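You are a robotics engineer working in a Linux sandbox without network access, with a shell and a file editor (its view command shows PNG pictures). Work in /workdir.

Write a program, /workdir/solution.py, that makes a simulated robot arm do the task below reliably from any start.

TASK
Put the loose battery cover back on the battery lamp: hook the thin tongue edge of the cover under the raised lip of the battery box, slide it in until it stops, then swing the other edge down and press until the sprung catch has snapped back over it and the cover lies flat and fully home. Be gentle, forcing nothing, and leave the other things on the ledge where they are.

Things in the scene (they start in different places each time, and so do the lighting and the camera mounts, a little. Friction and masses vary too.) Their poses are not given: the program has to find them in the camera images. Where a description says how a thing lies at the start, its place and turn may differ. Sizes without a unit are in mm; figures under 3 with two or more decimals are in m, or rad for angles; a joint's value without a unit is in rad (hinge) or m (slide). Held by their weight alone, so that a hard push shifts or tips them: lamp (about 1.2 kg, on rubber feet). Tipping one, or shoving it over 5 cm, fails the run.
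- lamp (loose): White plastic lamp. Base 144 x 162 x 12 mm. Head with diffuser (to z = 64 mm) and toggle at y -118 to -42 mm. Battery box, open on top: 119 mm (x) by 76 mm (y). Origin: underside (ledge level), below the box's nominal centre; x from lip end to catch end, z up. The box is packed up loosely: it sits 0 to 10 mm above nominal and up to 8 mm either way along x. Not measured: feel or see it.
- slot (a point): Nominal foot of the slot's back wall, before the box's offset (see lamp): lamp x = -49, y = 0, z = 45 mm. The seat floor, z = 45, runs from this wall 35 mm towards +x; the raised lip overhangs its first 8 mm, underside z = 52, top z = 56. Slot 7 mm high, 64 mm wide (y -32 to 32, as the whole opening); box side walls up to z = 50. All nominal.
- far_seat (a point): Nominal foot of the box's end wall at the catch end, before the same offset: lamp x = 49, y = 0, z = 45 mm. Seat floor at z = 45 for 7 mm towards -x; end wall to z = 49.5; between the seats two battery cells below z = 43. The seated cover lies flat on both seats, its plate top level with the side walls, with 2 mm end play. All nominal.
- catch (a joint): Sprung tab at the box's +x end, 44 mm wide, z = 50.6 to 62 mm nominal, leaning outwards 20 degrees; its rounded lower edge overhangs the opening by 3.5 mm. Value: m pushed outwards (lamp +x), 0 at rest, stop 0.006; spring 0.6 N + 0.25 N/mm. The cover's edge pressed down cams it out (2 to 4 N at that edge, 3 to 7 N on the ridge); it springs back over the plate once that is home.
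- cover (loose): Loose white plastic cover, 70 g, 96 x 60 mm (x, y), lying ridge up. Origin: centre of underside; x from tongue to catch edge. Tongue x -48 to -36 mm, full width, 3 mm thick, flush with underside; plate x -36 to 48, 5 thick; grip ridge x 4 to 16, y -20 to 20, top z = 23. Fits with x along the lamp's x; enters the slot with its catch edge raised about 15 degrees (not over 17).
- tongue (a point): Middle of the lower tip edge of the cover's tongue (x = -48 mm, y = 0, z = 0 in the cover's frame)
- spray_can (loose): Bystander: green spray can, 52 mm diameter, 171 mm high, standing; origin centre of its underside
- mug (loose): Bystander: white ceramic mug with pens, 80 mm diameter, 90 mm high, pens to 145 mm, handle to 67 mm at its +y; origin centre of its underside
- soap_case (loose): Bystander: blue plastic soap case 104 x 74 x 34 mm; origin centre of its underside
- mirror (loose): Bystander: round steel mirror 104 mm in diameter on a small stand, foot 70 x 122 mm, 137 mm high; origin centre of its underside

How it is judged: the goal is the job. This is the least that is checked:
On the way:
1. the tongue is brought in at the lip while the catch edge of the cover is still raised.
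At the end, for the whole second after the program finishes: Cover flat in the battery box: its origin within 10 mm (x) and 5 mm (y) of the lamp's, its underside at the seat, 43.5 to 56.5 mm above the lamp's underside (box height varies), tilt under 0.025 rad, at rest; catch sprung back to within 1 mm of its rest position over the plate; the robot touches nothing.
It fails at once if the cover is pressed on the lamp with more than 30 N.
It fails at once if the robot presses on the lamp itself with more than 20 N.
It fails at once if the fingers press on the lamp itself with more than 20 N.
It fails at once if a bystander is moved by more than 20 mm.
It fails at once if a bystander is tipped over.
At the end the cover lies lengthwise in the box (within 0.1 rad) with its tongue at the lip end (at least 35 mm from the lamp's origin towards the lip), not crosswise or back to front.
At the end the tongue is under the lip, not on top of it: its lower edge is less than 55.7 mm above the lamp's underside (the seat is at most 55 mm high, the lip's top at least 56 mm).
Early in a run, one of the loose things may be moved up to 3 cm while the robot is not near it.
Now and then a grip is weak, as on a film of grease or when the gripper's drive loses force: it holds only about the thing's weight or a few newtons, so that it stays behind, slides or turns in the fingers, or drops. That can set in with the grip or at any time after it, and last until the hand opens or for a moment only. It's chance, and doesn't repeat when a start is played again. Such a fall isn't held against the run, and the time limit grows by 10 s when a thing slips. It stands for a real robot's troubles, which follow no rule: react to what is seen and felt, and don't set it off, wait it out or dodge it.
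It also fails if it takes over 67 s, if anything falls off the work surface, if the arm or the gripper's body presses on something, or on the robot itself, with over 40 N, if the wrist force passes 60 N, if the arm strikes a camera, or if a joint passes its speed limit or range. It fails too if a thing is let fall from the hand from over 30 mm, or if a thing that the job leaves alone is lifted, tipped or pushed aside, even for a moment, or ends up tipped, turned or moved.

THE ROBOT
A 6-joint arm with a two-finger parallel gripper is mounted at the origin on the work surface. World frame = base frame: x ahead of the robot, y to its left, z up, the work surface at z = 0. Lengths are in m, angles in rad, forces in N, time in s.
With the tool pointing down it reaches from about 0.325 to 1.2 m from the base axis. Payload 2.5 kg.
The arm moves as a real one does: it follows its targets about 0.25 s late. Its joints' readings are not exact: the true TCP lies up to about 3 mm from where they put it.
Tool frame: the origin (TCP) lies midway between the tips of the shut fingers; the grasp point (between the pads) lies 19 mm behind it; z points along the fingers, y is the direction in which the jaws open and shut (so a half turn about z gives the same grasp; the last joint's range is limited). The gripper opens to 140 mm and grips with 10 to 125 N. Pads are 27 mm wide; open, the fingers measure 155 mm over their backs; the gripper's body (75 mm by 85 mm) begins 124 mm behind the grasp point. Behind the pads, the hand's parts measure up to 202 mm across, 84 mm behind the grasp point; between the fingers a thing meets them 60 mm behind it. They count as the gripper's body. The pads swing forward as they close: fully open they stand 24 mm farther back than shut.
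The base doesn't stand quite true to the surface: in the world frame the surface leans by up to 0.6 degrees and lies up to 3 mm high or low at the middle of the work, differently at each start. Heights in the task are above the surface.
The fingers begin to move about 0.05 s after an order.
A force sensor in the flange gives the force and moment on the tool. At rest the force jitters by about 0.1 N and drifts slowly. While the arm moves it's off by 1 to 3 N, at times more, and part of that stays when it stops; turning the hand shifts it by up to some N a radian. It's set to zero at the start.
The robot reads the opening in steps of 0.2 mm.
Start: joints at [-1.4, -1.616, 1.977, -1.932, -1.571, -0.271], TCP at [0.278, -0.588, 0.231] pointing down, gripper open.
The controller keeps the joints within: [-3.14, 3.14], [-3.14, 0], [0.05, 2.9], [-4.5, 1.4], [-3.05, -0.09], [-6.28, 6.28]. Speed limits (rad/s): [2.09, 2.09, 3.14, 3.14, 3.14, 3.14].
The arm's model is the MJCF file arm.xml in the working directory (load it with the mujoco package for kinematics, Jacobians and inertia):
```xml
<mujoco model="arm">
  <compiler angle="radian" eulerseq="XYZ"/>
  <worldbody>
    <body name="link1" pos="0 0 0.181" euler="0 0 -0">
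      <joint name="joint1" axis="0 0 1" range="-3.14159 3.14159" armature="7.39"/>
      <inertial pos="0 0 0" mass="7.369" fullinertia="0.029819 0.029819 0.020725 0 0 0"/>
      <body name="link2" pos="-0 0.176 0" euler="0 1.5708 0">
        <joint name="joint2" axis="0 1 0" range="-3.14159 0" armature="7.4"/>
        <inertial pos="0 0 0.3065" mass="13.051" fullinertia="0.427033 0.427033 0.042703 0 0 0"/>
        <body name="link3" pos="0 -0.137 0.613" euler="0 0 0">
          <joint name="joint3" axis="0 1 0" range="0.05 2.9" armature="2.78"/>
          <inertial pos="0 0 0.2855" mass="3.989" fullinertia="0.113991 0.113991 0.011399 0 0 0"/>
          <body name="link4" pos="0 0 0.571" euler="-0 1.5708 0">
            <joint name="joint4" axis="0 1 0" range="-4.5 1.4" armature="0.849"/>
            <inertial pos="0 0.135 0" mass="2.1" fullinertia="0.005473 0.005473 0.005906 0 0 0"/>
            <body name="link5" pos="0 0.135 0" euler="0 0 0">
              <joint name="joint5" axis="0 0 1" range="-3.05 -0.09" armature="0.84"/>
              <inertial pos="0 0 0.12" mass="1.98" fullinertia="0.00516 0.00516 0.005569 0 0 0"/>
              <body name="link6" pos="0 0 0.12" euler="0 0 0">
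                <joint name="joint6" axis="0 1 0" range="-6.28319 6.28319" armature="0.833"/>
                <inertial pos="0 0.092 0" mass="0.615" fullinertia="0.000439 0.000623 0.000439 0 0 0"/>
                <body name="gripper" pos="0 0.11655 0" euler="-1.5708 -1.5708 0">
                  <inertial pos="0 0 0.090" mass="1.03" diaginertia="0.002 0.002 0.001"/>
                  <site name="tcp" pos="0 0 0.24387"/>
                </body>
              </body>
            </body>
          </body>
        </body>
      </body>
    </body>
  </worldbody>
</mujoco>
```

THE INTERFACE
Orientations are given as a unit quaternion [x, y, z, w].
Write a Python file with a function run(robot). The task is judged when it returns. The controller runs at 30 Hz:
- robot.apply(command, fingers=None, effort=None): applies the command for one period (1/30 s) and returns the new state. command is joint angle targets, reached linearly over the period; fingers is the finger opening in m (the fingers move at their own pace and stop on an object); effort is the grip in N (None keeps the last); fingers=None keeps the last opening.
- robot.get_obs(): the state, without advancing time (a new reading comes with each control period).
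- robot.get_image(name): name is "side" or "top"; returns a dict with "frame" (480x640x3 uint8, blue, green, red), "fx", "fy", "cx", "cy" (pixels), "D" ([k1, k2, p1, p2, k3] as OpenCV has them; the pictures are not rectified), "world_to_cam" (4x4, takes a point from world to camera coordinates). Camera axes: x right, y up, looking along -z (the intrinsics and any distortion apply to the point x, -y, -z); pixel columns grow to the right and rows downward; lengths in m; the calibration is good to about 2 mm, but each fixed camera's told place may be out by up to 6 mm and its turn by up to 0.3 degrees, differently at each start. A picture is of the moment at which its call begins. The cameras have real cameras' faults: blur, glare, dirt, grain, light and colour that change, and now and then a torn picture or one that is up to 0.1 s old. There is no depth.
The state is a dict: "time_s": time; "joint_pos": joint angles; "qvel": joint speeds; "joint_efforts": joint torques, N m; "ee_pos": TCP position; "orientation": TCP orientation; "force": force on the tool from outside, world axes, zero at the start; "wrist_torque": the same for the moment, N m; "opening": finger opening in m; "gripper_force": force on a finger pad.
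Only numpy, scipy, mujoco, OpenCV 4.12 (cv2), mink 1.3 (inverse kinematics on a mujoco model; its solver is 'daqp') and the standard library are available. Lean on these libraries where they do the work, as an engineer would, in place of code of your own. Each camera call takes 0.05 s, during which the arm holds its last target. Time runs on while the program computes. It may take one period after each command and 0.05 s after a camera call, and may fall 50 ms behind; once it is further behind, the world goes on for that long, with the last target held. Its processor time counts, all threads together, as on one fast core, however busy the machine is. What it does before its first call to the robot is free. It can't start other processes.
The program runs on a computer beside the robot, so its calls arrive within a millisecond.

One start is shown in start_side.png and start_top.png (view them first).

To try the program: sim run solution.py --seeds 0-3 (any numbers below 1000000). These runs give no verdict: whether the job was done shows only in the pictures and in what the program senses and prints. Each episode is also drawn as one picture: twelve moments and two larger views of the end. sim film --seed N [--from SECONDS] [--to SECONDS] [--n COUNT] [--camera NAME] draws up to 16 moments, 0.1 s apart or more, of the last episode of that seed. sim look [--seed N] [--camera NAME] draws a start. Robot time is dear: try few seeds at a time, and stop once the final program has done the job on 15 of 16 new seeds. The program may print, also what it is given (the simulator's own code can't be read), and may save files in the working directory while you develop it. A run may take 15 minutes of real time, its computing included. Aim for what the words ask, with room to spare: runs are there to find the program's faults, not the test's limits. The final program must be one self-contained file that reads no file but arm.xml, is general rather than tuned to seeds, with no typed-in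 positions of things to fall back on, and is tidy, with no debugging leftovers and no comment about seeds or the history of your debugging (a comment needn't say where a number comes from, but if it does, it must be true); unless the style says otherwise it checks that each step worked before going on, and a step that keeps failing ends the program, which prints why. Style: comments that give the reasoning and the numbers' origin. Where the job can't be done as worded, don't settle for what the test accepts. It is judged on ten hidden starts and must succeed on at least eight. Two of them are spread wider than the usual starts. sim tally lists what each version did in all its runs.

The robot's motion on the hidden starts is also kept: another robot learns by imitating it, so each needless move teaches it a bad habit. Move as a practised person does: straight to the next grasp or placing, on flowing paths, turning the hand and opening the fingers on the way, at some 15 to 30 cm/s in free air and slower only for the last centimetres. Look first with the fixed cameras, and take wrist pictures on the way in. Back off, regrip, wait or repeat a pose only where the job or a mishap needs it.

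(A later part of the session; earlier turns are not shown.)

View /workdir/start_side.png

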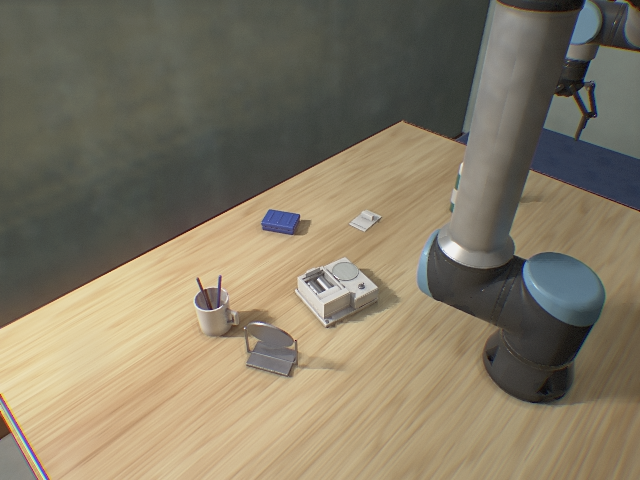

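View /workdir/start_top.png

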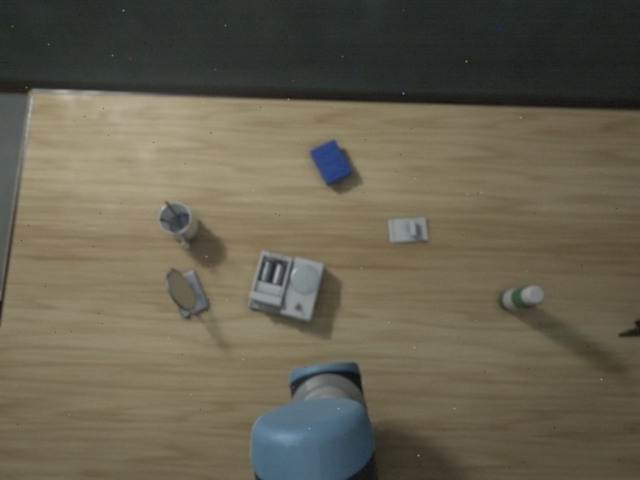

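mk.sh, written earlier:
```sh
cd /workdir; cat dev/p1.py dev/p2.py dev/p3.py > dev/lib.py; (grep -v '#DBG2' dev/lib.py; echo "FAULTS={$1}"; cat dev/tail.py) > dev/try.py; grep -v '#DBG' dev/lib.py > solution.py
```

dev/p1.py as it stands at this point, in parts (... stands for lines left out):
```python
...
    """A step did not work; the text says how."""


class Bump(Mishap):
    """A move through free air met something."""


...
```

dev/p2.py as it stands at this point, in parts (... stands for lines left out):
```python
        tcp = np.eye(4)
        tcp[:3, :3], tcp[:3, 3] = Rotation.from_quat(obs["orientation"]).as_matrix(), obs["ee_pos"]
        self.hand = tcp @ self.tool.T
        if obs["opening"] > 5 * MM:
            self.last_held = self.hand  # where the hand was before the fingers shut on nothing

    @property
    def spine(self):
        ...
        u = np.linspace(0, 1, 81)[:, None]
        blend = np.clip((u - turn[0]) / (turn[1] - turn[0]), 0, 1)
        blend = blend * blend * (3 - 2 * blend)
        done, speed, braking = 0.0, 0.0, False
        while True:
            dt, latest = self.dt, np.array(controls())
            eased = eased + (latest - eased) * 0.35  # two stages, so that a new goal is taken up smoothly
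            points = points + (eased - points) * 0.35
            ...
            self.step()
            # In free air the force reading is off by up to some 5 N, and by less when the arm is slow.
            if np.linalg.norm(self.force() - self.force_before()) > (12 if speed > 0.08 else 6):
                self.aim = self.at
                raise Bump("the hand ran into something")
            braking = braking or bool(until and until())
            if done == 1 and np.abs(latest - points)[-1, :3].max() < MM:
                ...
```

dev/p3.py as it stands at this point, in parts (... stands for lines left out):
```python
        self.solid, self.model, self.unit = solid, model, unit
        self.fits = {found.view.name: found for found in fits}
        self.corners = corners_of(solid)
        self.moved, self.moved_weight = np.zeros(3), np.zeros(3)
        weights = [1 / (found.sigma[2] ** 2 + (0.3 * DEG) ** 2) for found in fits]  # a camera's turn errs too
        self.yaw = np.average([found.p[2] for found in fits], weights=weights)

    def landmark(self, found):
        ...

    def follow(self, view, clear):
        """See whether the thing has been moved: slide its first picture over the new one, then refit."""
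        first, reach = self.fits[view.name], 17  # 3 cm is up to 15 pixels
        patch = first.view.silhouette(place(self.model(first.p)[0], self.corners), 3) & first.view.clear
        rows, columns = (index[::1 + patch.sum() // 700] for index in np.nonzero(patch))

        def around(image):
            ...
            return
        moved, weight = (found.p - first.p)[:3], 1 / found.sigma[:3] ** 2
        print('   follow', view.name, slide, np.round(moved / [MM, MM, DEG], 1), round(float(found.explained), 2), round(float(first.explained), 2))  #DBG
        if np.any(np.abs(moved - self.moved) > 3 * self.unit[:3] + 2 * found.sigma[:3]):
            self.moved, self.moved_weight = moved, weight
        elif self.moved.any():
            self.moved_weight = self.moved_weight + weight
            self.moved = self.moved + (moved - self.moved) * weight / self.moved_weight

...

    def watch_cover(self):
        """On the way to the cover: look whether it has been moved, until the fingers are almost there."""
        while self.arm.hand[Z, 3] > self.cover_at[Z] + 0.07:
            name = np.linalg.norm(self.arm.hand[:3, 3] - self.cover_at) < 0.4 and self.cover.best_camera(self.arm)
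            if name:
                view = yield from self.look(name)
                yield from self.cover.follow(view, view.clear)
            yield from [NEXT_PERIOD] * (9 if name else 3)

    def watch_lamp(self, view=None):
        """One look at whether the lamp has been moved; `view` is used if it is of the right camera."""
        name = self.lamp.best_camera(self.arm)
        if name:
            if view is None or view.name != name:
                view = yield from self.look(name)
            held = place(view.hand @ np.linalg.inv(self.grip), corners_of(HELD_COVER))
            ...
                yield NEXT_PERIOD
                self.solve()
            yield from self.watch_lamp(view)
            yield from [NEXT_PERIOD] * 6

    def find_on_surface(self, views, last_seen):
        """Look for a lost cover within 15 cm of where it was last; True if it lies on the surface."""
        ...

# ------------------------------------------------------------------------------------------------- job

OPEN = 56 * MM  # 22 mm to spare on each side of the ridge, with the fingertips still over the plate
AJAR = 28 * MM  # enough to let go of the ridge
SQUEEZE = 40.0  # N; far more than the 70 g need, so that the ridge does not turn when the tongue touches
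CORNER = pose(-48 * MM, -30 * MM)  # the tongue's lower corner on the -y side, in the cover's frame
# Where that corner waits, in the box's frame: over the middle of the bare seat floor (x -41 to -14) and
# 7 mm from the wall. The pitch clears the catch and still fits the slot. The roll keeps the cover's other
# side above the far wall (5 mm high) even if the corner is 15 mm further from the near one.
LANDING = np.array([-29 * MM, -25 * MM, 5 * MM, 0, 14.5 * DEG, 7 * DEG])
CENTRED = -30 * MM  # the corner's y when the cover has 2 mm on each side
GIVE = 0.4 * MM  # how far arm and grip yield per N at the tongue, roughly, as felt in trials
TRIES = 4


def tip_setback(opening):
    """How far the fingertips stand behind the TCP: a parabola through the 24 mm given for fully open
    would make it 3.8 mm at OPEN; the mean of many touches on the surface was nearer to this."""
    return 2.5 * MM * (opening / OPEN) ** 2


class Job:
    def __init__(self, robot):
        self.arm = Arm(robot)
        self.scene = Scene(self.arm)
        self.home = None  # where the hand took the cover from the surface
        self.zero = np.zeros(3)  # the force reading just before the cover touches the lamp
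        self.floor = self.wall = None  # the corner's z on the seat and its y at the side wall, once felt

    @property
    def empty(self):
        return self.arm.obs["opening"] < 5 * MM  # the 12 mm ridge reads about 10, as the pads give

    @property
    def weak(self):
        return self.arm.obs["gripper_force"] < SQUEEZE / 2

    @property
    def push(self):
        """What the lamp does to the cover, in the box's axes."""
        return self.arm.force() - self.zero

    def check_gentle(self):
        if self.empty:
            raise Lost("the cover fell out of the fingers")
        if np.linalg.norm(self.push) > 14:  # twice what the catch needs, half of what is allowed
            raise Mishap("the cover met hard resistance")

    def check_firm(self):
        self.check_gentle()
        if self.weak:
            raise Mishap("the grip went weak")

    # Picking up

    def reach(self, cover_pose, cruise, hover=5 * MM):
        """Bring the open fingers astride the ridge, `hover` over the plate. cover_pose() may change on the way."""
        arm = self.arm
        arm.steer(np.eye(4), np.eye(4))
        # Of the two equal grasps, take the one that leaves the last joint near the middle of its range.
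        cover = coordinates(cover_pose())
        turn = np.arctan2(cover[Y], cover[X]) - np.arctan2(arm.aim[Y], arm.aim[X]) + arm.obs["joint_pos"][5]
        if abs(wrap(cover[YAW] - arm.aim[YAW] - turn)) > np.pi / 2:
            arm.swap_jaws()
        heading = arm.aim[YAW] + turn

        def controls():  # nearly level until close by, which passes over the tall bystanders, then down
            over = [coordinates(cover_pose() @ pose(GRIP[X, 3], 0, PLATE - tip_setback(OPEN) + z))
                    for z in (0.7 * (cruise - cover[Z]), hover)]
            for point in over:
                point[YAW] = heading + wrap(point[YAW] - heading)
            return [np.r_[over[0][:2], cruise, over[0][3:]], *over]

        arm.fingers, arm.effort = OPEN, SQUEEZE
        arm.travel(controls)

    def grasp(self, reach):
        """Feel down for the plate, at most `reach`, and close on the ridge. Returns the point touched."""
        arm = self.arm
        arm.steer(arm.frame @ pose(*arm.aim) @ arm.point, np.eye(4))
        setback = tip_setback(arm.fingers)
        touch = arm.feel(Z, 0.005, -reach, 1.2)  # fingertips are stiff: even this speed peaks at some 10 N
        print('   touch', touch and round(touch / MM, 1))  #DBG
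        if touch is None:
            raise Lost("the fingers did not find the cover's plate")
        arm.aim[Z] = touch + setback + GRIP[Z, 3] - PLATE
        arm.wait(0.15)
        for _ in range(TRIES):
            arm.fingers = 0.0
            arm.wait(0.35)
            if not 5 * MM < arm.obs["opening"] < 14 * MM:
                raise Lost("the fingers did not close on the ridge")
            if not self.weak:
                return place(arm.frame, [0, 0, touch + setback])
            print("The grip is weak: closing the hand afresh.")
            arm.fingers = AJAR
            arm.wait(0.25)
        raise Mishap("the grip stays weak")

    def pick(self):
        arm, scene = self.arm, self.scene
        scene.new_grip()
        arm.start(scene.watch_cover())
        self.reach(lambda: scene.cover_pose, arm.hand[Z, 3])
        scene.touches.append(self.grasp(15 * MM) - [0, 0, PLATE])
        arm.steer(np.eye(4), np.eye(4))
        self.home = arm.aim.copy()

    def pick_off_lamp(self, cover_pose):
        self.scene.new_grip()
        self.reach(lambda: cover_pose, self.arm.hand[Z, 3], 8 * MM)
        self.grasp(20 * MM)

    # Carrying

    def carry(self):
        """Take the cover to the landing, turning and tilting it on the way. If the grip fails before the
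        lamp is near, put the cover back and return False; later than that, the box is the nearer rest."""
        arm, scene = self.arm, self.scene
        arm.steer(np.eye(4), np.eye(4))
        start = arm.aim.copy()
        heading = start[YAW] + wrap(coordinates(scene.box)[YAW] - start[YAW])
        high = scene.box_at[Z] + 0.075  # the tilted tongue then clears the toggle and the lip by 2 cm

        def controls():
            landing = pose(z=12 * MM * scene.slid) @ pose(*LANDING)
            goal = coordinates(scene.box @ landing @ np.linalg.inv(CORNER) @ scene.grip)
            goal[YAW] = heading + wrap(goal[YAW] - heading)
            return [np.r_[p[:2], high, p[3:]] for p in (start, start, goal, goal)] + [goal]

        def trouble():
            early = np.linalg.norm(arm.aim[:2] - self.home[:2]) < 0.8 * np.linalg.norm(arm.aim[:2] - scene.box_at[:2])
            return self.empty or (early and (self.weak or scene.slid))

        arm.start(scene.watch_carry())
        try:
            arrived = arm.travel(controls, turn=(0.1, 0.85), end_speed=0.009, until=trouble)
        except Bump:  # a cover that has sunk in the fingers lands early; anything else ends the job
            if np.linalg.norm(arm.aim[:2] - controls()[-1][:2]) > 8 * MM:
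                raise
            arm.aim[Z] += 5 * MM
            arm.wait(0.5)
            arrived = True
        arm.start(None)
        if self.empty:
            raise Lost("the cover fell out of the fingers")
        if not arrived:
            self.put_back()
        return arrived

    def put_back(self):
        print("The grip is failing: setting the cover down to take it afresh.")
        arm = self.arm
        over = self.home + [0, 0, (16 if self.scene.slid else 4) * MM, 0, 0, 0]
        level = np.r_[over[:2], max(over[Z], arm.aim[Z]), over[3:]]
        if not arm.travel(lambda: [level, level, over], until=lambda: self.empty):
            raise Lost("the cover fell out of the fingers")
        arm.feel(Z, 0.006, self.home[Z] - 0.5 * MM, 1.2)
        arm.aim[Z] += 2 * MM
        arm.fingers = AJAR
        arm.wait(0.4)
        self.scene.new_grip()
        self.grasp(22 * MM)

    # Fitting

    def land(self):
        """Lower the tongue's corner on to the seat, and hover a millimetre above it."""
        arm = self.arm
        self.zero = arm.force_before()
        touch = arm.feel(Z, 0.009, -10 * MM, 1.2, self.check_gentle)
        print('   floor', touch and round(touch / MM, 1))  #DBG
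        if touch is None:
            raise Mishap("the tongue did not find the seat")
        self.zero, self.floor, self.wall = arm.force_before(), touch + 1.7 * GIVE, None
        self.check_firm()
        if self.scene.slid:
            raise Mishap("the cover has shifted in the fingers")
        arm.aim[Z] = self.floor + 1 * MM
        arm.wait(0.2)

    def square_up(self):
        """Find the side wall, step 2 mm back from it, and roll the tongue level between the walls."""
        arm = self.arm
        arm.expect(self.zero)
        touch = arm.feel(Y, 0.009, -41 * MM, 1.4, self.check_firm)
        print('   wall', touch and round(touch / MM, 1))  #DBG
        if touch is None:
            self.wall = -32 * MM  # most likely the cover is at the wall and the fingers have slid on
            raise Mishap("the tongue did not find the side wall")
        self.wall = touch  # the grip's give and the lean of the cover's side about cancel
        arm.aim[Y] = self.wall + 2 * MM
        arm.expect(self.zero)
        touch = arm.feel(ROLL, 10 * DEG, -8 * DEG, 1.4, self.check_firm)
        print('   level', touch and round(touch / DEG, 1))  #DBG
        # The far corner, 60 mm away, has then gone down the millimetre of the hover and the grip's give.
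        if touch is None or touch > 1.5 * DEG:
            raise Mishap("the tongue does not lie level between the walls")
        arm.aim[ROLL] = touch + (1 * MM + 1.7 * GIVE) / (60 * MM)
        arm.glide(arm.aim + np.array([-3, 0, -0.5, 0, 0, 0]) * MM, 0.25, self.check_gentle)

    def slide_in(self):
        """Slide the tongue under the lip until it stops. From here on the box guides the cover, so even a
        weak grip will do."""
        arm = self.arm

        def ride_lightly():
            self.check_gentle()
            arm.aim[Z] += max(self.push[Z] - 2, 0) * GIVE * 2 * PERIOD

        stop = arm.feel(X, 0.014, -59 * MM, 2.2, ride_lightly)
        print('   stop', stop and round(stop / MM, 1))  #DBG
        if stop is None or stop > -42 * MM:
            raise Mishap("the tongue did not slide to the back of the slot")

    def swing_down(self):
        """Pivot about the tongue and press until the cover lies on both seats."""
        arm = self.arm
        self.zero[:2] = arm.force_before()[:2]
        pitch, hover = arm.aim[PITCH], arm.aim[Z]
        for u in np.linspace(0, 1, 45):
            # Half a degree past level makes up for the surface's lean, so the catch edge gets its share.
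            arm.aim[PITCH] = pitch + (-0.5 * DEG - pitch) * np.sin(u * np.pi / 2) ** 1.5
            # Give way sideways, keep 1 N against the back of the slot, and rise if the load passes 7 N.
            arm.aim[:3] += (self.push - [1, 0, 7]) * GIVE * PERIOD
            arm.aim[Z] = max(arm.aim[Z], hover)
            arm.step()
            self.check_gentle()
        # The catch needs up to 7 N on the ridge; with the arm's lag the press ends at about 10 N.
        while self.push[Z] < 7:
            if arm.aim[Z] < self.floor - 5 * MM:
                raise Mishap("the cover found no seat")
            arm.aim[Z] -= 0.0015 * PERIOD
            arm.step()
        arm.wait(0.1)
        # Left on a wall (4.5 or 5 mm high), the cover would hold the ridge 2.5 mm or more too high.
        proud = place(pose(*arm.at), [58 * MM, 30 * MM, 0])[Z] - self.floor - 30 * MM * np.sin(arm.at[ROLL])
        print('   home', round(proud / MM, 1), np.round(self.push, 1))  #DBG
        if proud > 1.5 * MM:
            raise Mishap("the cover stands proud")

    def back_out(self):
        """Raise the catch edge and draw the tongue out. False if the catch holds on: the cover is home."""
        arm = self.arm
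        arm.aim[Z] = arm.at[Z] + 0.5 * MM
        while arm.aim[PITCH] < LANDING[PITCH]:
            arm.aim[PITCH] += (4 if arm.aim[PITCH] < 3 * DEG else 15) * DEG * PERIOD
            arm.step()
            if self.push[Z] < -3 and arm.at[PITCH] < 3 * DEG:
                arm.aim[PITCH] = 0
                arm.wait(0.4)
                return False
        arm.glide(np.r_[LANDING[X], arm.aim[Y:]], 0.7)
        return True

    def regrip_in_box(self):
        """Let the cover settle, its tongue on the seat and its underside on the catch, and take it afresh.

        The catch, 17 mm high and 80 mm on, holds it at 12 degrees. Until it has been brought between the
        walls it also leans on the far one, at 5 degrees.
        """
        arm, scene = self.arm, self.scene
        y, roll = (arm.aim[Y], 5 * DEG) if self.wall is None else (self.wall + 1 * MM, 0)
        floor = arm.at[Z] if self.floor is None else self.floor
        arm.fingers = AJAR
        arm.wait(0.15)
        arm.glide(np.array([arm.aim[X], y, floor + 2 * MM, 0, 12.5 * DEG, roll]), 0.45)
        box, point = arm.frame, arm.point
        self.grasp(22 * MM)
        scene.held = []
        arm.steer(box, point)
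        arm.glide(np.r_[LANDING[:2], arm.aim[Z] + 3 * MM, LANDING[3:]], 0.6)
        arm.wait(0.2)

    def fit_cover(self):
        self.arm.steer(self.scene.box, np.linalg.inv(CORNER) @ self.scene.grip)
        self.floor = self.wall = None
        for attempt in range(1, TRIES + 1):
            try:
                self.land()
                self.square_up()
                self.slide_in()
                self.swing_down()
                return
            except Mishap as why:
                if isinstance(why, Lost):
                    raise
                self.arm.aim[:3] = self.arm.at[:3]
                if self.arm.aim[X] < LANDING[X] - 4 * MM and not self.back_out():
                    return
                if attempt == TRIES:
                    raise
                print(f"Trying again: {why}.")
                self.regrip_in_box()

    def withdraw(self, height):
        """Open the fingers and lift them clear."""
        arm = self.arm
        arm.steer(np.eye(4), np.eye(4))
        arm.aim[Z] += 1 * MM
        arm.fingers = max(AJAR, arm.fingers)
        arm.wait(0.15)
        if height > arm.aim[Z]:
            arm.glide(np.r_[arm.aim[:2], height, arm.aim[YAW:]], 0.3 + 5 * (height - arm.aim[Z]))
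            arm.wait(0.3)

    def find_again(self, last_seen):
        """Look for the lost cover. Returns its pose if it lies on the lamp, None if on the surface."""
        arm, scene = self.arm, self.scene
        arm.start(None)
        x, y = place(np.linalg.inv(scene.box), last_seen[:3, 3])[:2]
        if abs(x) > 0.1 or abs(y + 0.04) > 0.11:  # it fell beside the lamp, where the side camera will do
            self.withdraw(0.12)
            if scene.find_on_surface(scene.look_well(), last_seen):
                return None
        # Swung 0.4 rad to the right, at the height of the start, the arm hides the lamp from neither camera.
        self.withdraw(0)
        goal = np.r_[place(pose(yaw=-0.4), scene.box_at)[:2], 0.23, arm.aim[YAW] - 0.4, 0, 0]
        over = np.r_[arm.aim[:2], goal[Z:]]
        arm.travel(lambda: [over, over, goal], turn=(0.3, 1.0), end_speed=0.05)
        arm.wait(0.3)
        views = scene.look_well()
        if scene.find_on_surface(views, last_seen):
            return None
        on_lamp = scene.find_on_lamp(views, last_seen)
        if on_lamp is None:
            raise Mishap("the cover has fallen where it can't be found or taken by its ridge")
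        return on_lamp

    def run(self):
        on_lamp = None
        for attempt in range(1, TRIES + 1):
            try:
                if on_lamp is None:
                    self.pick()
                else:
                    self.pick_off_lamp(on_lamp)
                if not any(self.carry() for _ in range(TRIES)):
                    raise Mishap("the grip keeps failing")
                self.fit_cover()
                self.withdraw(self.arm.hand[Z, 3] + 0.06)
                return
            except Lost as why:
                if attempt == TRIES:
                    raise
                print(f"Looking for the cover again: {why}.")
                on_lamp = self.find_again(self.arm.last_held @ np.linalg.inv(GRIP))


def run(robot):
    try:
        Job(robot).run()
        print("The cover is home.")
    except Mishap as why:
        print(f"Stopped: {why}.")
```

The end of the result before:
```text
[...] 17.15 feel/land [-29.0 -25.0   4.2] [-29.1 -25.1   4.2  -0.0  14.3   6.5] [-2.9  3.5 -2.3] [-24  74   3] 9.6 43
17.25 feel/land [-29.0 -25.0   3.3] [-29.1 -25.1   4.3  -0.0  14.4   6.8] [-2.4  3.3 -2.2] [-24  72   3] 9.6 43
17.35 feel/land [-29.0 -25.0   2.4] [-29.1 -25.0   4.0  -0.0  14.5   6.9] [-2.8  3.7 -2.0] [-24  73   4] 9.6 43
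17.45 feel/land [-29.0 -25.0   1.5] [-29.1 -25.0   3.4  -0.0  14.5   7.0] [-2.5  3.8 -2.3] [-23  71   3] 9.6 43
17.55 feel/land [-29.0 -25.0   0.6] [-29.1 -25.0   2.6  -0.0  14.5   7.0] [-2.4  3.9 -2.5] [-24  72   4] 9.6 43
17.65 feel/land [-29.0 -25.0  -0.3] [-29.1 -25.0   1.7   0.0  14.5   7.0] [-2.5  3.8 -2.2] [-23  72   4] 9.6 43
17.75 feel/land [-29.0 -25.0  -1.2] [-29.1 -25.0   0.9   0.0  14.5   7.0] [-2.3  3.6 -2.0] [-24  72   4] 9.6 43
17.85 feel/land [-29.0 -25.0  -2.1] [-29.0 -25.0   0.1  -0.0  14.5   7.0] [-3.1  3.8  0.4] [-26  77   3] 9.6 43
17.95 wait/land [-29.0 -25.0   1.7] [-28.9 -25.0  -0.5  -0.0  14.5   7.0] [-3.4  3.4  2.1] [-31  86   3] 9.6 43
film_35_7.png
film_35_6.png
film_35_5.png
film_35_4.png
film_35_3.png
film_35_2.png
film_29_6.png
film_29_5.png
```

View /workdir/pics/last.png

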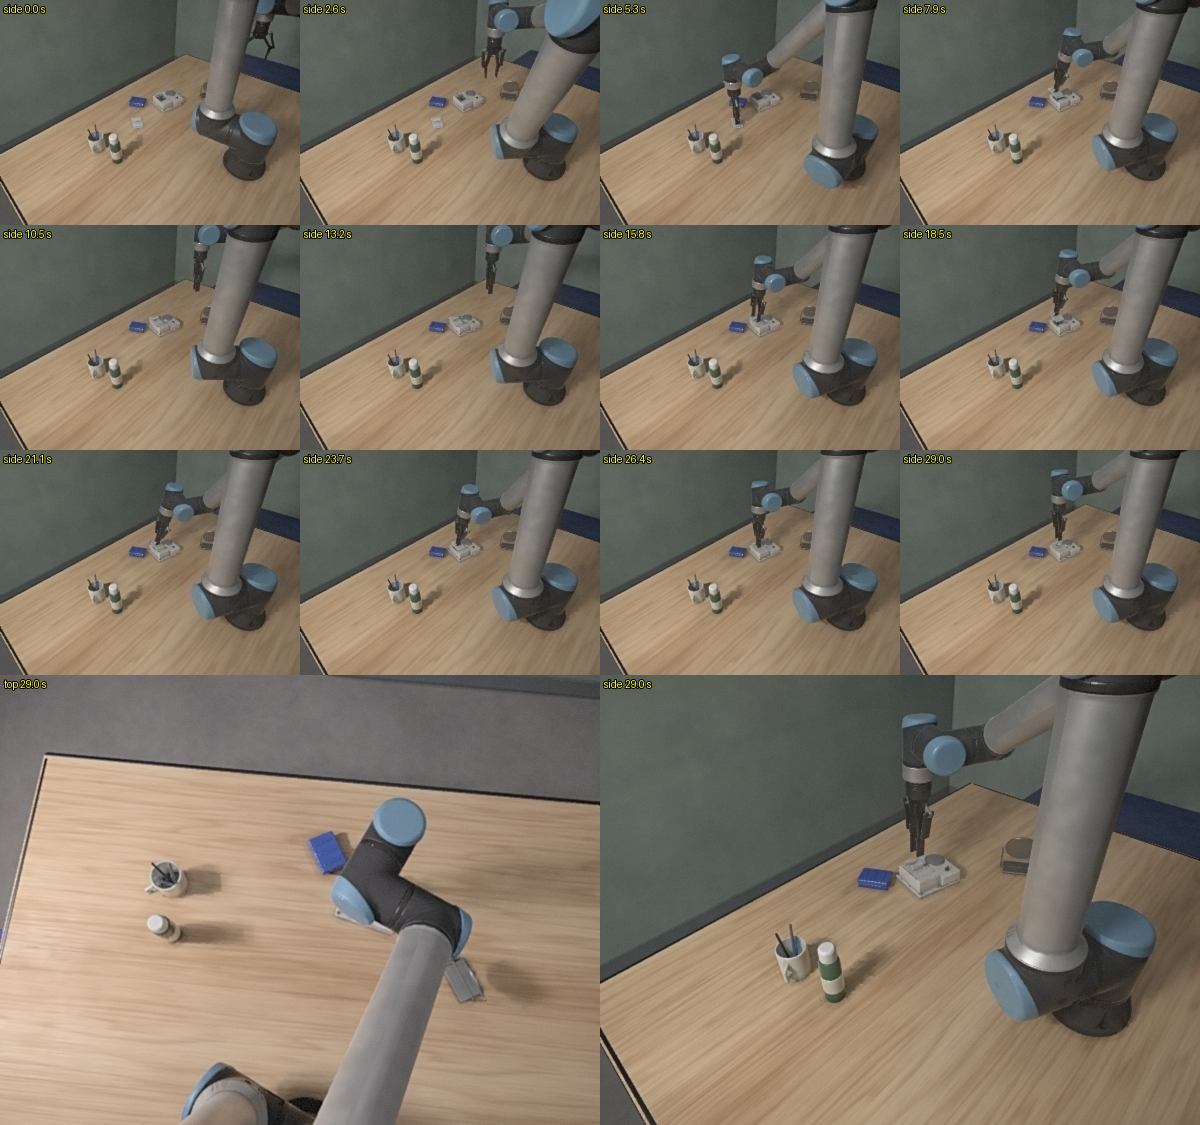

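```bash
cd /workdir; python - <<'E'
def rep(s,a,b):
    assert s.count(a)==1,(s.count(a),a); return s.replace(a,b)
s=open('dev/p1.py').read()
s=rep(s,'''class Bump(Mishap):
    """A move through free air met something."""''','''class Astray(Mishap):
    """The hand met something in free air, or met nothing where it should have."""''')
open('dev/p1.py','w').write(s)
s=open('dev/p2.py').read()
s=rep(s,"raise Bump(","raise Astray(")
s=rep(s,"        done, speed, braking = 0.0, 0.0, False\n","        done, speed, braking = 0.0, 0.0, False\n        self.expect(self.force())\n")
s=rep(s,'''                self.aim = self.at
''','''                self.aim[:3] = self.at[:3]
''')
open('dev/p2.py','w').write(s)
s=open('dev/p3.py').read()
s=rep(s,'''        self.moved, self.moved_weight = np.zeros(3), np.zeros(3)
''','''        self.moved, self.moved_weight = np.zeros(3), np.zeros(3)
        self.unconfirmed = None  # a move that only one picture has shown so far
''')
s=rep(s,'''        first, reach = self.fits[view.name], 17  # 3 cm is up to 15 pixels
''','''        first, reach = self.fits[view.name], 17  # 3 cm is up to 15 pixels
        earlier, self.unconfirmed = self.unconfirmed, None
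''')
s=rep(s,'''        if np.any(np.abs(moved - self.moved) > 3 * self.unit[:3] + 2 * found.sigma[:3]):
            self.moved, self.moved_weight = moved, weight
        elif self.moved.any():
''','''        tolerance = 3 * self.unit[:3] + 2 * found.sigma[:3]
        if np.any(np.abs(moved - self.moved) > tolerance):  # a picture may be torn, so two must agree
            if earlier is not None and np.all(np.abs(moved - earlier) < tolerance):
                self.moved, self.moved_weight = moved, weight
            else:
                self.unconfirmed = moved
        elif self.moved.any():
''')
s=rep(s,'''        while self.arm.hand[Z, 3] > self.cover_at[Z] + 0.07:
''','''        while self.arm.hand[Z, 3] > self.cover_at[Z] + (0.07 if self.cover.unconfirmed is None else 0.025):
''')
s=rep(s,'''            yield from [NEXT_PERIOD] * (9 if name else 3)
''','''            yield from [NEXT_PERIOD] * (8 if name and self.cover.unconfirmed is None else 2)
''')
s=rep(s,"def watch_lamp(self, view=None):","def watch_lamp(self, view):")
s=rep(s,"if view is None or view.name != name:","if view.name != name:")
s=rep(s,'''            yield from [NEXT_PERIOD] * 6
''','''            yield from [NEXT_PERIOD] * (6 if self.lamp.unconfirmed is None else 1)
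''')
a=s.index('OPEN = 56')
s=s[:a]+'''OPEN = 56 * MM  # 22 mm to spare on each side of the ridge, with the fingertips still over the plate
AJAR = 28 * MM  # enough to let go of the ridge
SQUEEZE = 40.0  # N; far more than 70 g need, so that the ridge does not turn when the tongue touches
CORNER = pose(-48 * MM, -30 * MM)  # the tongue's lower corner on the -y side, in the cover's frame
# Where that corner arrives, in the box's frame: over the middle of the bare seat floor (x -41 to -14) and
# 7 mm from the near wall. The pitch clears the catch and still fits the slot. The roll keeps the cover's
# other side above the far wall (5 mm high) even if the corner is 15 mm further from the near one.
LANDING = np.array([-29 * MM, -25 * MM, 5 * MM, 0, 14.5 * DEG, 7 * DEG])
GIVE = 0.4 * MM  # roughly how far arm and grip yield per N at the tongue, as felt in trials
CRUISE = 0.23  # height of the TCP at the start; it clears the tallest bystander by 6 cm
TRIES = 4


def tip_setback(opening):
    """How far the fingertips stand behind the TCP. They swing on an arc, so it grows about as the square
    of the opening; touches on the cover lying on the surface put it near 2.5 mm at OPEN."""
    return 2.5 * MM * (opening / OPEN) ** 2


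class Job:
    def __init__(self, robot):
        self.arm = Arm(robot)
        self.scene = Scene(self.arm)
        self.holding = False
        self.on_lamp = None  # the cover's pose, if it has fallen on the lamp
        self.pick_spot = coordinates(self.scene.cover_pose @ GRIP)  # the hand's pose on taking it from the surface
        self.landing = LANDING.copy()
        self.zero = np.zeros(3)  # the force reading just before the cover touches the lamp
        self.floor = self.wall = None  # the corner's z on the seat and its y at the near wall, once felt

    @property
    def weak(self):
        return self.arm.obs["gripper_force"] < SQUEEZE / 2

    @property
    def push(self):
        """The force of the lamp on the cover, in the box's axes."""
        return self.arm.force() - self.zero

    def check_held(self):
        if self.arm.empty:
            raise Lost("the cover fell out of the fingers")

    def check_gentle(self):
        self.check_held()
        if np.linalg.norm(self.push) > 14:  # twice what the catch needs, half of what is allowed
            raise Mishap("the cover met hard resistance")

    def check_firm(self):
        self.check_gentle()
        if self.weak:
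            raise Mishap("the grip went weak")

    # Picking up

    def reach(self, cover_pose, hover):
        """Bring the open fingers astride the ridge, `hover` over the plate; cover_pose() may change."""
        arm = self.arm
        arm.steer(np.eye(4), np.eye(4))
        # Of the two equal grasps, take the one that leaves the last joint near the middle of its range.
        cover = coordinates(cover_pose())
        turn = np.arctan2(cover[Y], cover[X]) - np.arctan2(arm.aim[Y], arm.aim[X]) + arm.obs["joint_pos"][5]
        if abs(wrap(cover[YAW] - arm.aim[YAW] - turn)) > np.pi / 2:
            arm.swap_jaws()
        heading, height = arm.aim[YAW] + turn, arm.aim[Z]

        def controls():  # nearly level until close by, which passes over the tall bystanders, then down
            over, goal = (coordinates(cover_pose() @ pose(GRIP[X, 3], 0, PLATE - tip_setback(OPEN) + z))
                          for z in (0.7 * (height - cover[Z]), hover))
            goal[YAW] = heading + wrap(goal[YAW] - heading)
            return [np.r_[over[:2], height, over[YAW:]], over, goal]

        arm.fingers, arm.effort = OPEN, SQUEEZE
        arm.travel(controls)

    def grasp(self, depth):
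        """Feel down for the plate, by at most `depth`, and close on the ridge. Returns the point touched."""
        arm = self.arm
        arm.steer(arm.frame @ pose(*arm.aim) @ arm.point, np.eye(4))
        setback = tip_setback(arm.fingers)
        touch = arm.feel(Z, 0.005, -depth, 1.2)  # fingertips are stiff: even this speed peaks at some 10 N
        print('   touch', touch and round(touch / MM, 1))  #DBG
        if touch is None:
            raise Lost("the fingers did not find the cover's plate")
        arm.aim[Z] = touch + setback + GRIP[Z, 3] - PLATE
        arm.wait(0.15)
        for _ in range(TRIES):
            arm.fingers = 0.0
            arm.wait(0.35)
            if arm.empty or arm.obs["opening"] > 14 * MM:
                raise Lost("the fingers did not close on the ridge")
            if not self.weak:
                return place(arm.frame, [0, 0, touch + setback])
            print("The grip is weak: closing the hand afresh.")
            arm.fingers = AJAR
            arm.wait(0.25)
        raise Mishap("the grip stays weak")

    def pick(self):
        """The surface's height is known to some 5 mm, so the fingers slow down that far above the plate."""
        arm, scene = self.arm, self.scene
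        scene.new_grip()
        if self.on_lamp is None:
            arm.start(scene.watch_cover())
            self.reach(lambda: scene.cover_pose, 5 * MM)
            scene.touches = [self.grasp(15 * MM) - [0, 0, PLATE]]
            self.pick_spot = coordinates(arm.frame @ pose(*arm.aim))
        else:
            self.reach(lambda: self.on_lamp, 8 * MM)
            self.grasp(20 * MM)
        self.holding = True

    # Carrying

    def carry(self):
        """Take the cover to the landing, turning and tilting it on the way.

        If the grip fails early, put the cover back, take it afresh and return False. Later than that the
        box is the nearer place to rest it.
        """
        arm, scene = self.arm, self.scene
        arm.steer(np.eye(4), np.eye(4))
        start = arm.aim.copy()
        heading = start[YAW] + wrap(coordinates(scene.box)[YAW] - start[YAW])
        high = scene.box_at[Z] + 0.075  # the tilted tongue then clears the toggle and the lip by about 2 cm

        def controls():  # a cover that has sunk in the fingers needs more room under it
            landing = pose(z=12 * MM * scene.slid) @ pose(*self.landing)
            goal = coordinates(scene.box @ landing @ np.linalg.inv(CORNER) @ scene.grip)
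            goal[YAW] = heading + wrap(goal[YAW] - heading)
            return [np.r_[p[:2], high, p[YAW:]] for p in (start, start, goal, goal)] + [goal]

        def trouble():
            back, on = (np.linalg.norm(arm.aim[:2] - end[:2]) for end in (self.pick_spot, scene.box_at))
            return arm.empty or (back < 0.8 * on and (self.weak or scene.slid))

        arm.start(scene.watch_carry())
        try:
            arrived = arm.travel(controls, turn=(0.1, 0.85), end_speed=0.009, until=trouble)
        except Astray:
            if np.linalg.norm(arm.aim[:2] - controls()[-1][:2]) > 8 * MM:
                raise
            arm.aim[Z] += 5 * MM  # it merely reached the box early
            arm.wait(0.6)
            arrived = True
        arm.start(None)
        self.check_held()
        if not arrived:
            self.put_back()
        return arrived

    def put_back(self):
        print("The grip is failing: setting the cover down to take it afresh.")
        arm = self.arm
        over = self.pick_spot + [0, 0, (16 if self.scene.slid else 4) * MM, 0, 0, 0]
        over[YAW] = arm.aim[YAW] + wrap(over[YAW] - arm.aim[YAW])
        level = np.r_[over[:2], max(over[Z], arm.aim[Z]), over[YAW:]]
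        arm.travel(lambda: [level, level, over], until=lambda: arm.empty)
        self.check_held()
        arm.feel(Z, 0.006, self.pick_spot[Z] - 0.5 * MM, 1.2)
        arm.aim[Z] += 2 * MM
        arm.fingers = AJAR
        arm.wait(0.4)
        self.scene.new_grip()
        self.grasp(22 * MM)

    # Fitting. The steered point is the tongue's corner, in the box's frame.

    def land(self):
        """Lower the corner on to the seat, and hover a millimetre above it."""
        arm = self.arm
        self.zero, self.floor, self.wall = arm.force_before(), None, None
        touch = arm.feel(Z, 0.009, -10 * MM, 1.2, self.check_gentle)
        print('   floor', touch and round(touch / MM, 1))  #DBG
        if touch is None:
            raise Astray("the tongue did not find the seat")
        self.zero, self.floor = arm.force_before(), touch + 1.7 * GIVE  # the force has grown to some 1.7 N
        arm.aim[Z] = self.floor + 1 * MM
        self.check_firm()
        if self.scene.slid:
            raise Mishap("the cover has shifted in the fingers")
        arm.wait(0.2)

    def square_up(self):
        """Find the near wall, step 2 mm back from it, and roll the tongue level between the walls."""
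        arm = self.arm
        arm.expect(self.zero)
        # The wall is felt where it is: the grip's give and the lean of the cover's side about cancel.
        self.wall = arm.feel(Y, 0.009, -41 * MM, 1.4, self.check_firm)
        print('   wall', self.wall and round(self.wall / MM, 1))  #DBG
        if self.wall is None:
            if (arm.force(8) - self.zero)[Y] < 0.35:
                self.landing[Y] = LANDING[Y] + 6 * MM
                raise Astray("the corner came down beyond the side wall")
            self.wall = -32 * MM
            raise Mishap("the cover slid in the fingers at the side wall")
        arm.aim[Y] = self.wall + 2 * MM
        arm.expect(self.zero)
        touch = arm.feel(ROLL, 10 * DEG, -8 * DEG, 1.4, self.check_firm)
        print('   level', touch and round(touch / DEG, 1))  #DBG
        if touch is None or touch > 1.5 * DEG:  # on top of the far wall it would touch at 3 degrees
            raise Mishap("the tongue does not lie level between the walls")
        # The far corner, 60 mm away, has gone past level by the hover's millimetre and the grip's give.
        arm.aim[ROLL] = touch + (1 * MM + 1.7 * GIVE) / (60 * MM)
        arm.glide(arm.aim - np.array([3, 0, 0.5, 0, 0, 0]) * MM, 0.25, self.check_gentle)

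    def slide_in(self):
        """Slide the tongue under the lip until it stops. From here on the box guides the cover, so even a
        weak grip will do."""
        arm = self.arm

        def ride_lightly():
            self.check_gentle()
            arm.aim[Z] += max(self.push[Z] - 2, 0) * 2 * GIVE * PERIOD

        stop = arm.feel(X, 0.014, -60 * MM, 2.2, ride_lightly)
        print('   stop', stop and round(stop / MM, 1))  #DBG
        if stop is None or stop > -42 * MM:  # the lip's edge is at -41, the back wall at -49
            raise Mishap("the tongue did not slide to the back of the slot")

    def swing_down(self):
        """Pivot about the tongue, and press until the cover lies on both seats."""
        arm = self.arm
        self.zero[:2] = arm.force_before()[:2]
        pitch, hover = arm.aim[PITCH], arm.aim[Z]
        for u in np.linspace(0, 1, 45):
            # Half a degree past level makes up for the surface's lean, so the catch edge gets its share.
            arm.aim[PITCH] = pitch + (-0.5 * DEG - pitch) * np.sin(u * np.pi / 2) ** 1.5
            # Give way sideways, keep 1 N against the back of the slot, and rise if the load passes 7 N.
            arm.aim[:3] += (self.push - [1, 0, 7]) * GIVE * PERIOD
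            arm.aim[Z] = max(arm.aim[Z], hover)
            arm.step()
            self.check_gentle()
        # The catch needs up to 7 N on the ridge; with the arm's lag the press ends at about 10 N.
        while self.push[Z] < 7:
            if arm.aim[Z] < self.floor - 5 * MM:
                raise Mishap("the cover found no seat")
            arm.aim[Z] -= 0.0015 * PERIOD
            arm.step()
        arm.wait(0.1)
        # With its far edge on a wall or the catch, the ridge (58 mm from the tongue) is over 2.5 mm too high.
        proud = arm.at[Z] + 58 * MM * np.sin(arm.at[PITCH]) - self.floor
        print('   home', round(proud / MM, 1), np.round(self.push, 1))  #DBG
        if proud > 1.5 * MM:
            raise Mishap("the cover stands proud")

    def back_out(self):
        """Raise the catch edge and draw the tongue out. False if the catch holds on: the cover is home."""
        arm = self.arm
        arm.aim[Z] += 0.5 * MM
        while arm.aim[PITCH] < LANDING[PITCH]:
            arm.aim[PITCH] += (3 if arm.aim[PITCH] < 3 * DEG else 15) * DEG * PERIOD
            arm.step()
            if self.push[Z] < -2.5 and arm.at[PITCH] < 3 * DEG:
                arm.aim[PITCH] = -0.5 * DEG
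                arm.wait(0.5)
                return False
        arm.glide(np.r_[LANDING[X], arm.aim[Y:]], 0.7)
        return True

    def regrip_in_box(self):
        """Let the cover settle, its tongue on the seat and its underside on the catch, and take it afresh.

        The catch, 17 mm high and 80 mm on, holds it at 12 degrees. Between the walls it lies level; where
        it first lands it leans on the far wall at 5 degrees.
        """
        arm = self.arm
        box, point = arm.frame, arm.point
        floor = arm.at[Z] if self.floor is None else self.floor
        if self.wall is None:
            if arm.aim[Y] < self.landing[Y] - 1 * MM:
                arm.glide(np.r_[arm.aim[X], self.landing[Y], arm.aim[Z:]], 0.4)
                arm.wait(0.2)
            y, roll = self.landing[Y], 5 * DEG
        else:
            y, roll = self.wall + 1 * MM, 0
            self.landing[Y] = self.wall + 7 * MM
        arm.fingers = AJAR
        arm.wait(0.15)
        arm.glide(np.array([arm.aim[X], y, floor, 0, 12.5 * DEG, roll]), 0.45)
        self.scene.new_grip()
        self.grasp(22 * MM)
        arm.steer(box, point)
        clear_of_walls = arm.aim + [0, 0, 12 * MM, 0, 0, 0]
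        goal = np.r_[self.landing[:2], arm.aim[Z] + 4 * MM, self.landing[YAW:]]
        arm.travel(lambda: [clear_of_walls, clear_of_walls, goal], turn=(0.0, 0.6), end_speed=0.009)

    def fit_cover(self):
        arm = self.arm
        arm.steer(self.scene.box, np.linalg.inv(CORNER) @ self.scene.grip)
        for attempt in range(1, TRIES + 1):
            try:
                self.land()
                self.square_up()
                self.slide_in()
                self.swing_down()
                return
            except (Lost, Astray):
                raise
            except Mishap as why:
                arm.aim[:2], arm.aim[Z], arm.aim[ROLL] = arm.at[:2], max(arm.aim[Z], arm.at[Z]), arm.at[ROLL]
                if arm.aim[X] < LANDING[X] - 2 * MM and not self.back_out():
                    return
                if attempt == TRIES:
                    raise
                print(f"Taking the cover afresh in the box: {why}.")
                self.regrip_in_box()

    def withdraw(self, height):
        """Open the fingers, and lift them to `height` if they are lower."""
        arm = self.arm
        arm.steer(np.eye(4), np.eye(4))
        arm.aim[Z] += 1 * MM
        arm.fingers = max(AJAR, arm.fingers, arm.obs["opening"] + 10 * MM)
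        self.holding = False
        arm.wait(0.15)
        if height > arm.aim[Z]:
            arm.glide(np.r_[arm.aim[:2], height, arm.aim[YAW:]], 0.3 + 5 * (height - arm.aim[Z]))
            arm.wait(0.3)

    def find_again(self):
        """Look for the lost cover, on the surface first and then on the lamp."""
        arm, scene = self.arm, self.scene
        last_seen = arm.last_full @ np.linalg.inv(GRIP)
        self.on_lamp = None
        x, y = place(np.linalg.inv(scene.box), last_seen[:3, 3])[:2]
        beside_lamp = abs(x) > 0.1 or abs(y + 0.04) > 0.11  # its base, and 3 cm round it
        self.withdraw(0.12 if beside_lamp else 0)
        if beside_lamp and scene.find_on_surface(scene.look_well(), last_seen):
            return
        # Swung 0.4 rad to the right, the arm hides the spot from neither camera.
        aside = np.r_[place(pose(yaw=-0.4), last_seen[:3, 3])[:2], CRUISE, arm.aim[YAW] - 0.4, 0, 0]
        up = np.r_[arm.aim[:2], aside[Z:]]
        arm.travel(lambda: [up, up, up, aside], turn=(0.3, 1.0), end_speed=0.05)
        arm.wait(0.4)
        views = scene.look_well()
        if not scene.find_on_surface(views, last_seen):
            self.on_lamp = scene.find_on_lamp(views, last_seen)
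            if self.on_lamp is None:
                raise Mishap("the cover lies where it can't be found, or can't be taken by its ridge")

    def run(self):
        for attempt in range(1, TRIES + 1):
            try:
                if not self.holding:
                    self.pick()
                if not any(self.carry() for _ in range(TRIES)):
                    raise Mishap("the grip keeps failing")
                self.fit_cover()
                self.withdraw(self.arm.hand[Z, 3] + 0.06)
                return
            except (Lost, Astray) as why:
                self.arm.start(None)
                if attempt == TRIES:
                    raise
                print(f"Trying again: {why}.")
                if isinstance(why, Lost) or not self.holding:
                    self.find_again()


def run(robot):
    try:
        Job(robot).run()
        print("The cover is home.")
    except Mishap as why:
        print(f"Stopped: {why}.")
'''
open('dev/p3.py','w').write(s)
s=open('dev/p2.py').read()
s=rep(s,'''        if obs["opening"] > 5 * MM:
            self.last_held = self.hand  # where the hand was before the fingers shut on nothing
''','''        self.empty = obs["opening"] < 5 * MM  # shut on nothing; the 12 mm ridge reads about 10, as the pads give
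        if not self.empty:
            self.last_full = self.hand  # so this is where the hand was when it lost the cover
''')
open('dev/p2.py','w').write(s)
E
sh dev/mk.sh; sim run dev/try.py --seeds 100-111 | grep -v -e drawn -e follow -e printed | cut -c1-150 | sed 's/peaks (.*limit)//' | awk '/^seed/{print "";print;next}{printf "%s |",$0}' | tr -s ' '
```

```text

seed 100: ran (17.54 s, 0.41 s of it while the program computed)
 : {'wrist_N': 11.08, 'joint_speed': 0.45} | cover [ 485. -140. 48.] 0.81 [0.23, 0.06] [0.97, 0.97] | touch -4.1 | floor 1.8 | wall -35.2 | level -1.3 | stop -52.3 | home 0.6 [-1.3 -1.7 9.5] | The cover is home. | log 0.0452 |
seed 101: ran (18.77 s, 0.35 s of it while the program computed)
 : {'wrist_N': 10.96, 'joint_speed': 0.37} | cover [555. 160. 0.] 0.91 [0.28, -0.11] [0.96, 0.97] | touch -7.6 | floor -0.9 | wall -32.3 | level -1.0 | stop -50.1 | home 0.3 [-2.4 1.2 9.7] | The cover is home. | log 0.0156 |
seed 102: ran (17.99 s, 0.19 s of it while the program computed)
 : {'wrist_N': 13.15, 'joint_speed': 0.32} | cover [ 510. -255. 96.] 0.88 [-0.01, 0.25] [0.95, 0.97] | touch -8.6 | floor -2.4 | wall -31.7 | level -1.0 | stop -49.5 | home 0.2 [-2.8 -1.1 9.7] | The cover is home. | log 0.0572 |
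seed 103: ran (24.12 s, 0.47 s of it while the program computed)
 : {'wrist_N': 10.45, 'joint_speed': 0.65} | cover [ 435. -370. 36.] 0.86 [0.0, -0.01] [0.87] | cover [540. 105. 48.] 0.86 [0.03, 0.38] [0.9, 0.92] | touch -7.5 | The grip is failing: setting the cover down to take it afresh. | touch -3.3 | floor -5.7 | wall -39.3 | level -1.6 | stop -48.6 | home 0.3 [-0.9 1.4 9.4] | The cover is home. | log 0.0608 |
seed 104: ran (18.52 s, 0.42 s of it while the program computed)
 : {'wrist_N': 18.85, 'joint_speed': 0.68} | cover [ 505. -125. 120.] 0.9 [0.17, 0.05] [0.95, 0.97] | touch -5.9 | floor -1.2 | wall -34.0 | level -1.3 | stop -48.2 | home -0.3 [-2.8 -1.2 9.5] | The cover is home. | log 0.0398 |
seed 105: ran (16.93 s, 0.4 s of it while the program computed)
 : {'wrist_N': 11.28, 'joint_speed': 0.39} | cover [ 525. -140. 48.] 0.79 [0.23, 0.06] [0.87, 0.91] | touch -2.0 | floor 1.2 | wall -32.4 | level -1.0 | stop -55.5 | home 0.5 [-0.5 -0.7 9.4] | The cover is home. | log 0.0557 |
seed 106: ran (23.71 s, 0.47 s of it while the program computed)
 : {'wrist_N': 11.39, 'joint_speed': 0.31} | cover [550. 260. 132.] 0.83 [0.21, 0.01] [0.96, 0.93] | touch -4.1 | The grip is failing: setting the cover down to take it afresh. | touch -3.3 | floor -3.6 | wall -34.0 | level -0.6 | stop -50.5 | home 0.3 [-1.8 2.1 9.8] | The cover is home. | log 0.0336 |
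seed 107: ran (16.97 s, 0.51 s of it while the program computed)
 : {'wrist_N': 10.89, 'joint_speed': 0.36} | cover [ 430. -230. 60.] 0.88 [0.22, 0.01] [0.95, 0.92] | touch -3.8 | floor 1.5 | wall -32.0 | level -1.3 | stop -50.9 | home 0.2 [-1.9 0.2 9.1] | The cover is home. | log 0.0392 |
seed 108: ran (17.52 s, 0.41 s of it while the program computed)
 : {'wrist_N': 10.77, 'joint_speed': 0.33} | cover [ 465. -390. 0.] 0.79 [-0.01, -0.01] [0.89] | cover [ 475. -265. 96.] 0.77 [-0.02, 0.31] [0.96, 0.96] | touch -3.8 | floor -0.1 | wall -30.1 | level -1.6 | stop -52.9 | home 0.3 [-2.6 -1.4 10. ] | The cover is home. | log 0.0303 |
seed 109: ran (17.5 s, 0.33 s of it while the program computed)
 : {'wrist_N': 14.64, 'joint_speed': 0.37} | cover [510. 150. 0.] 0.79 [0.42, -0.06] [0.95, 0.96] | touch -2.6 | floor 1.2 | wall -30.9 | level -1.0 | stop -50.2 | home 0.2 [-1.6 1. 9.8] | The cover is home. | log 0.0857 |
seed 110: stopped at 2.13 s: the force at the wrist passed 60 N (2.13 s, 0.37 s of it while the program computed)
 : {'wrist_N': 75.1, 'joint_speed': 0.45} | cover [650. 140. 156.] 0.74 [0.0, 0.09] [0.95, 0.7] | cover [ 430. -435. 108.] 0.73 [0.11, -0.12] [0.6] | Trying again: the hand ran into something. |
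seed 111: ran (16.08 s, 0.22 s of it while the program computed)
 : {'wrist_N': 9.81, 'joint_speed': 0.27} | cover [ 500. -290. 84.] 0.79 [-0.01, 0.31] [0.92, 0.95] | touch -1.4 | floor 0.5 | wall -25.3 | level -1.6 | stop -55.1 | home -0.2 [-3.3 1.4 9.4] | The cover is home. | log 0.0932 |12 run |
```

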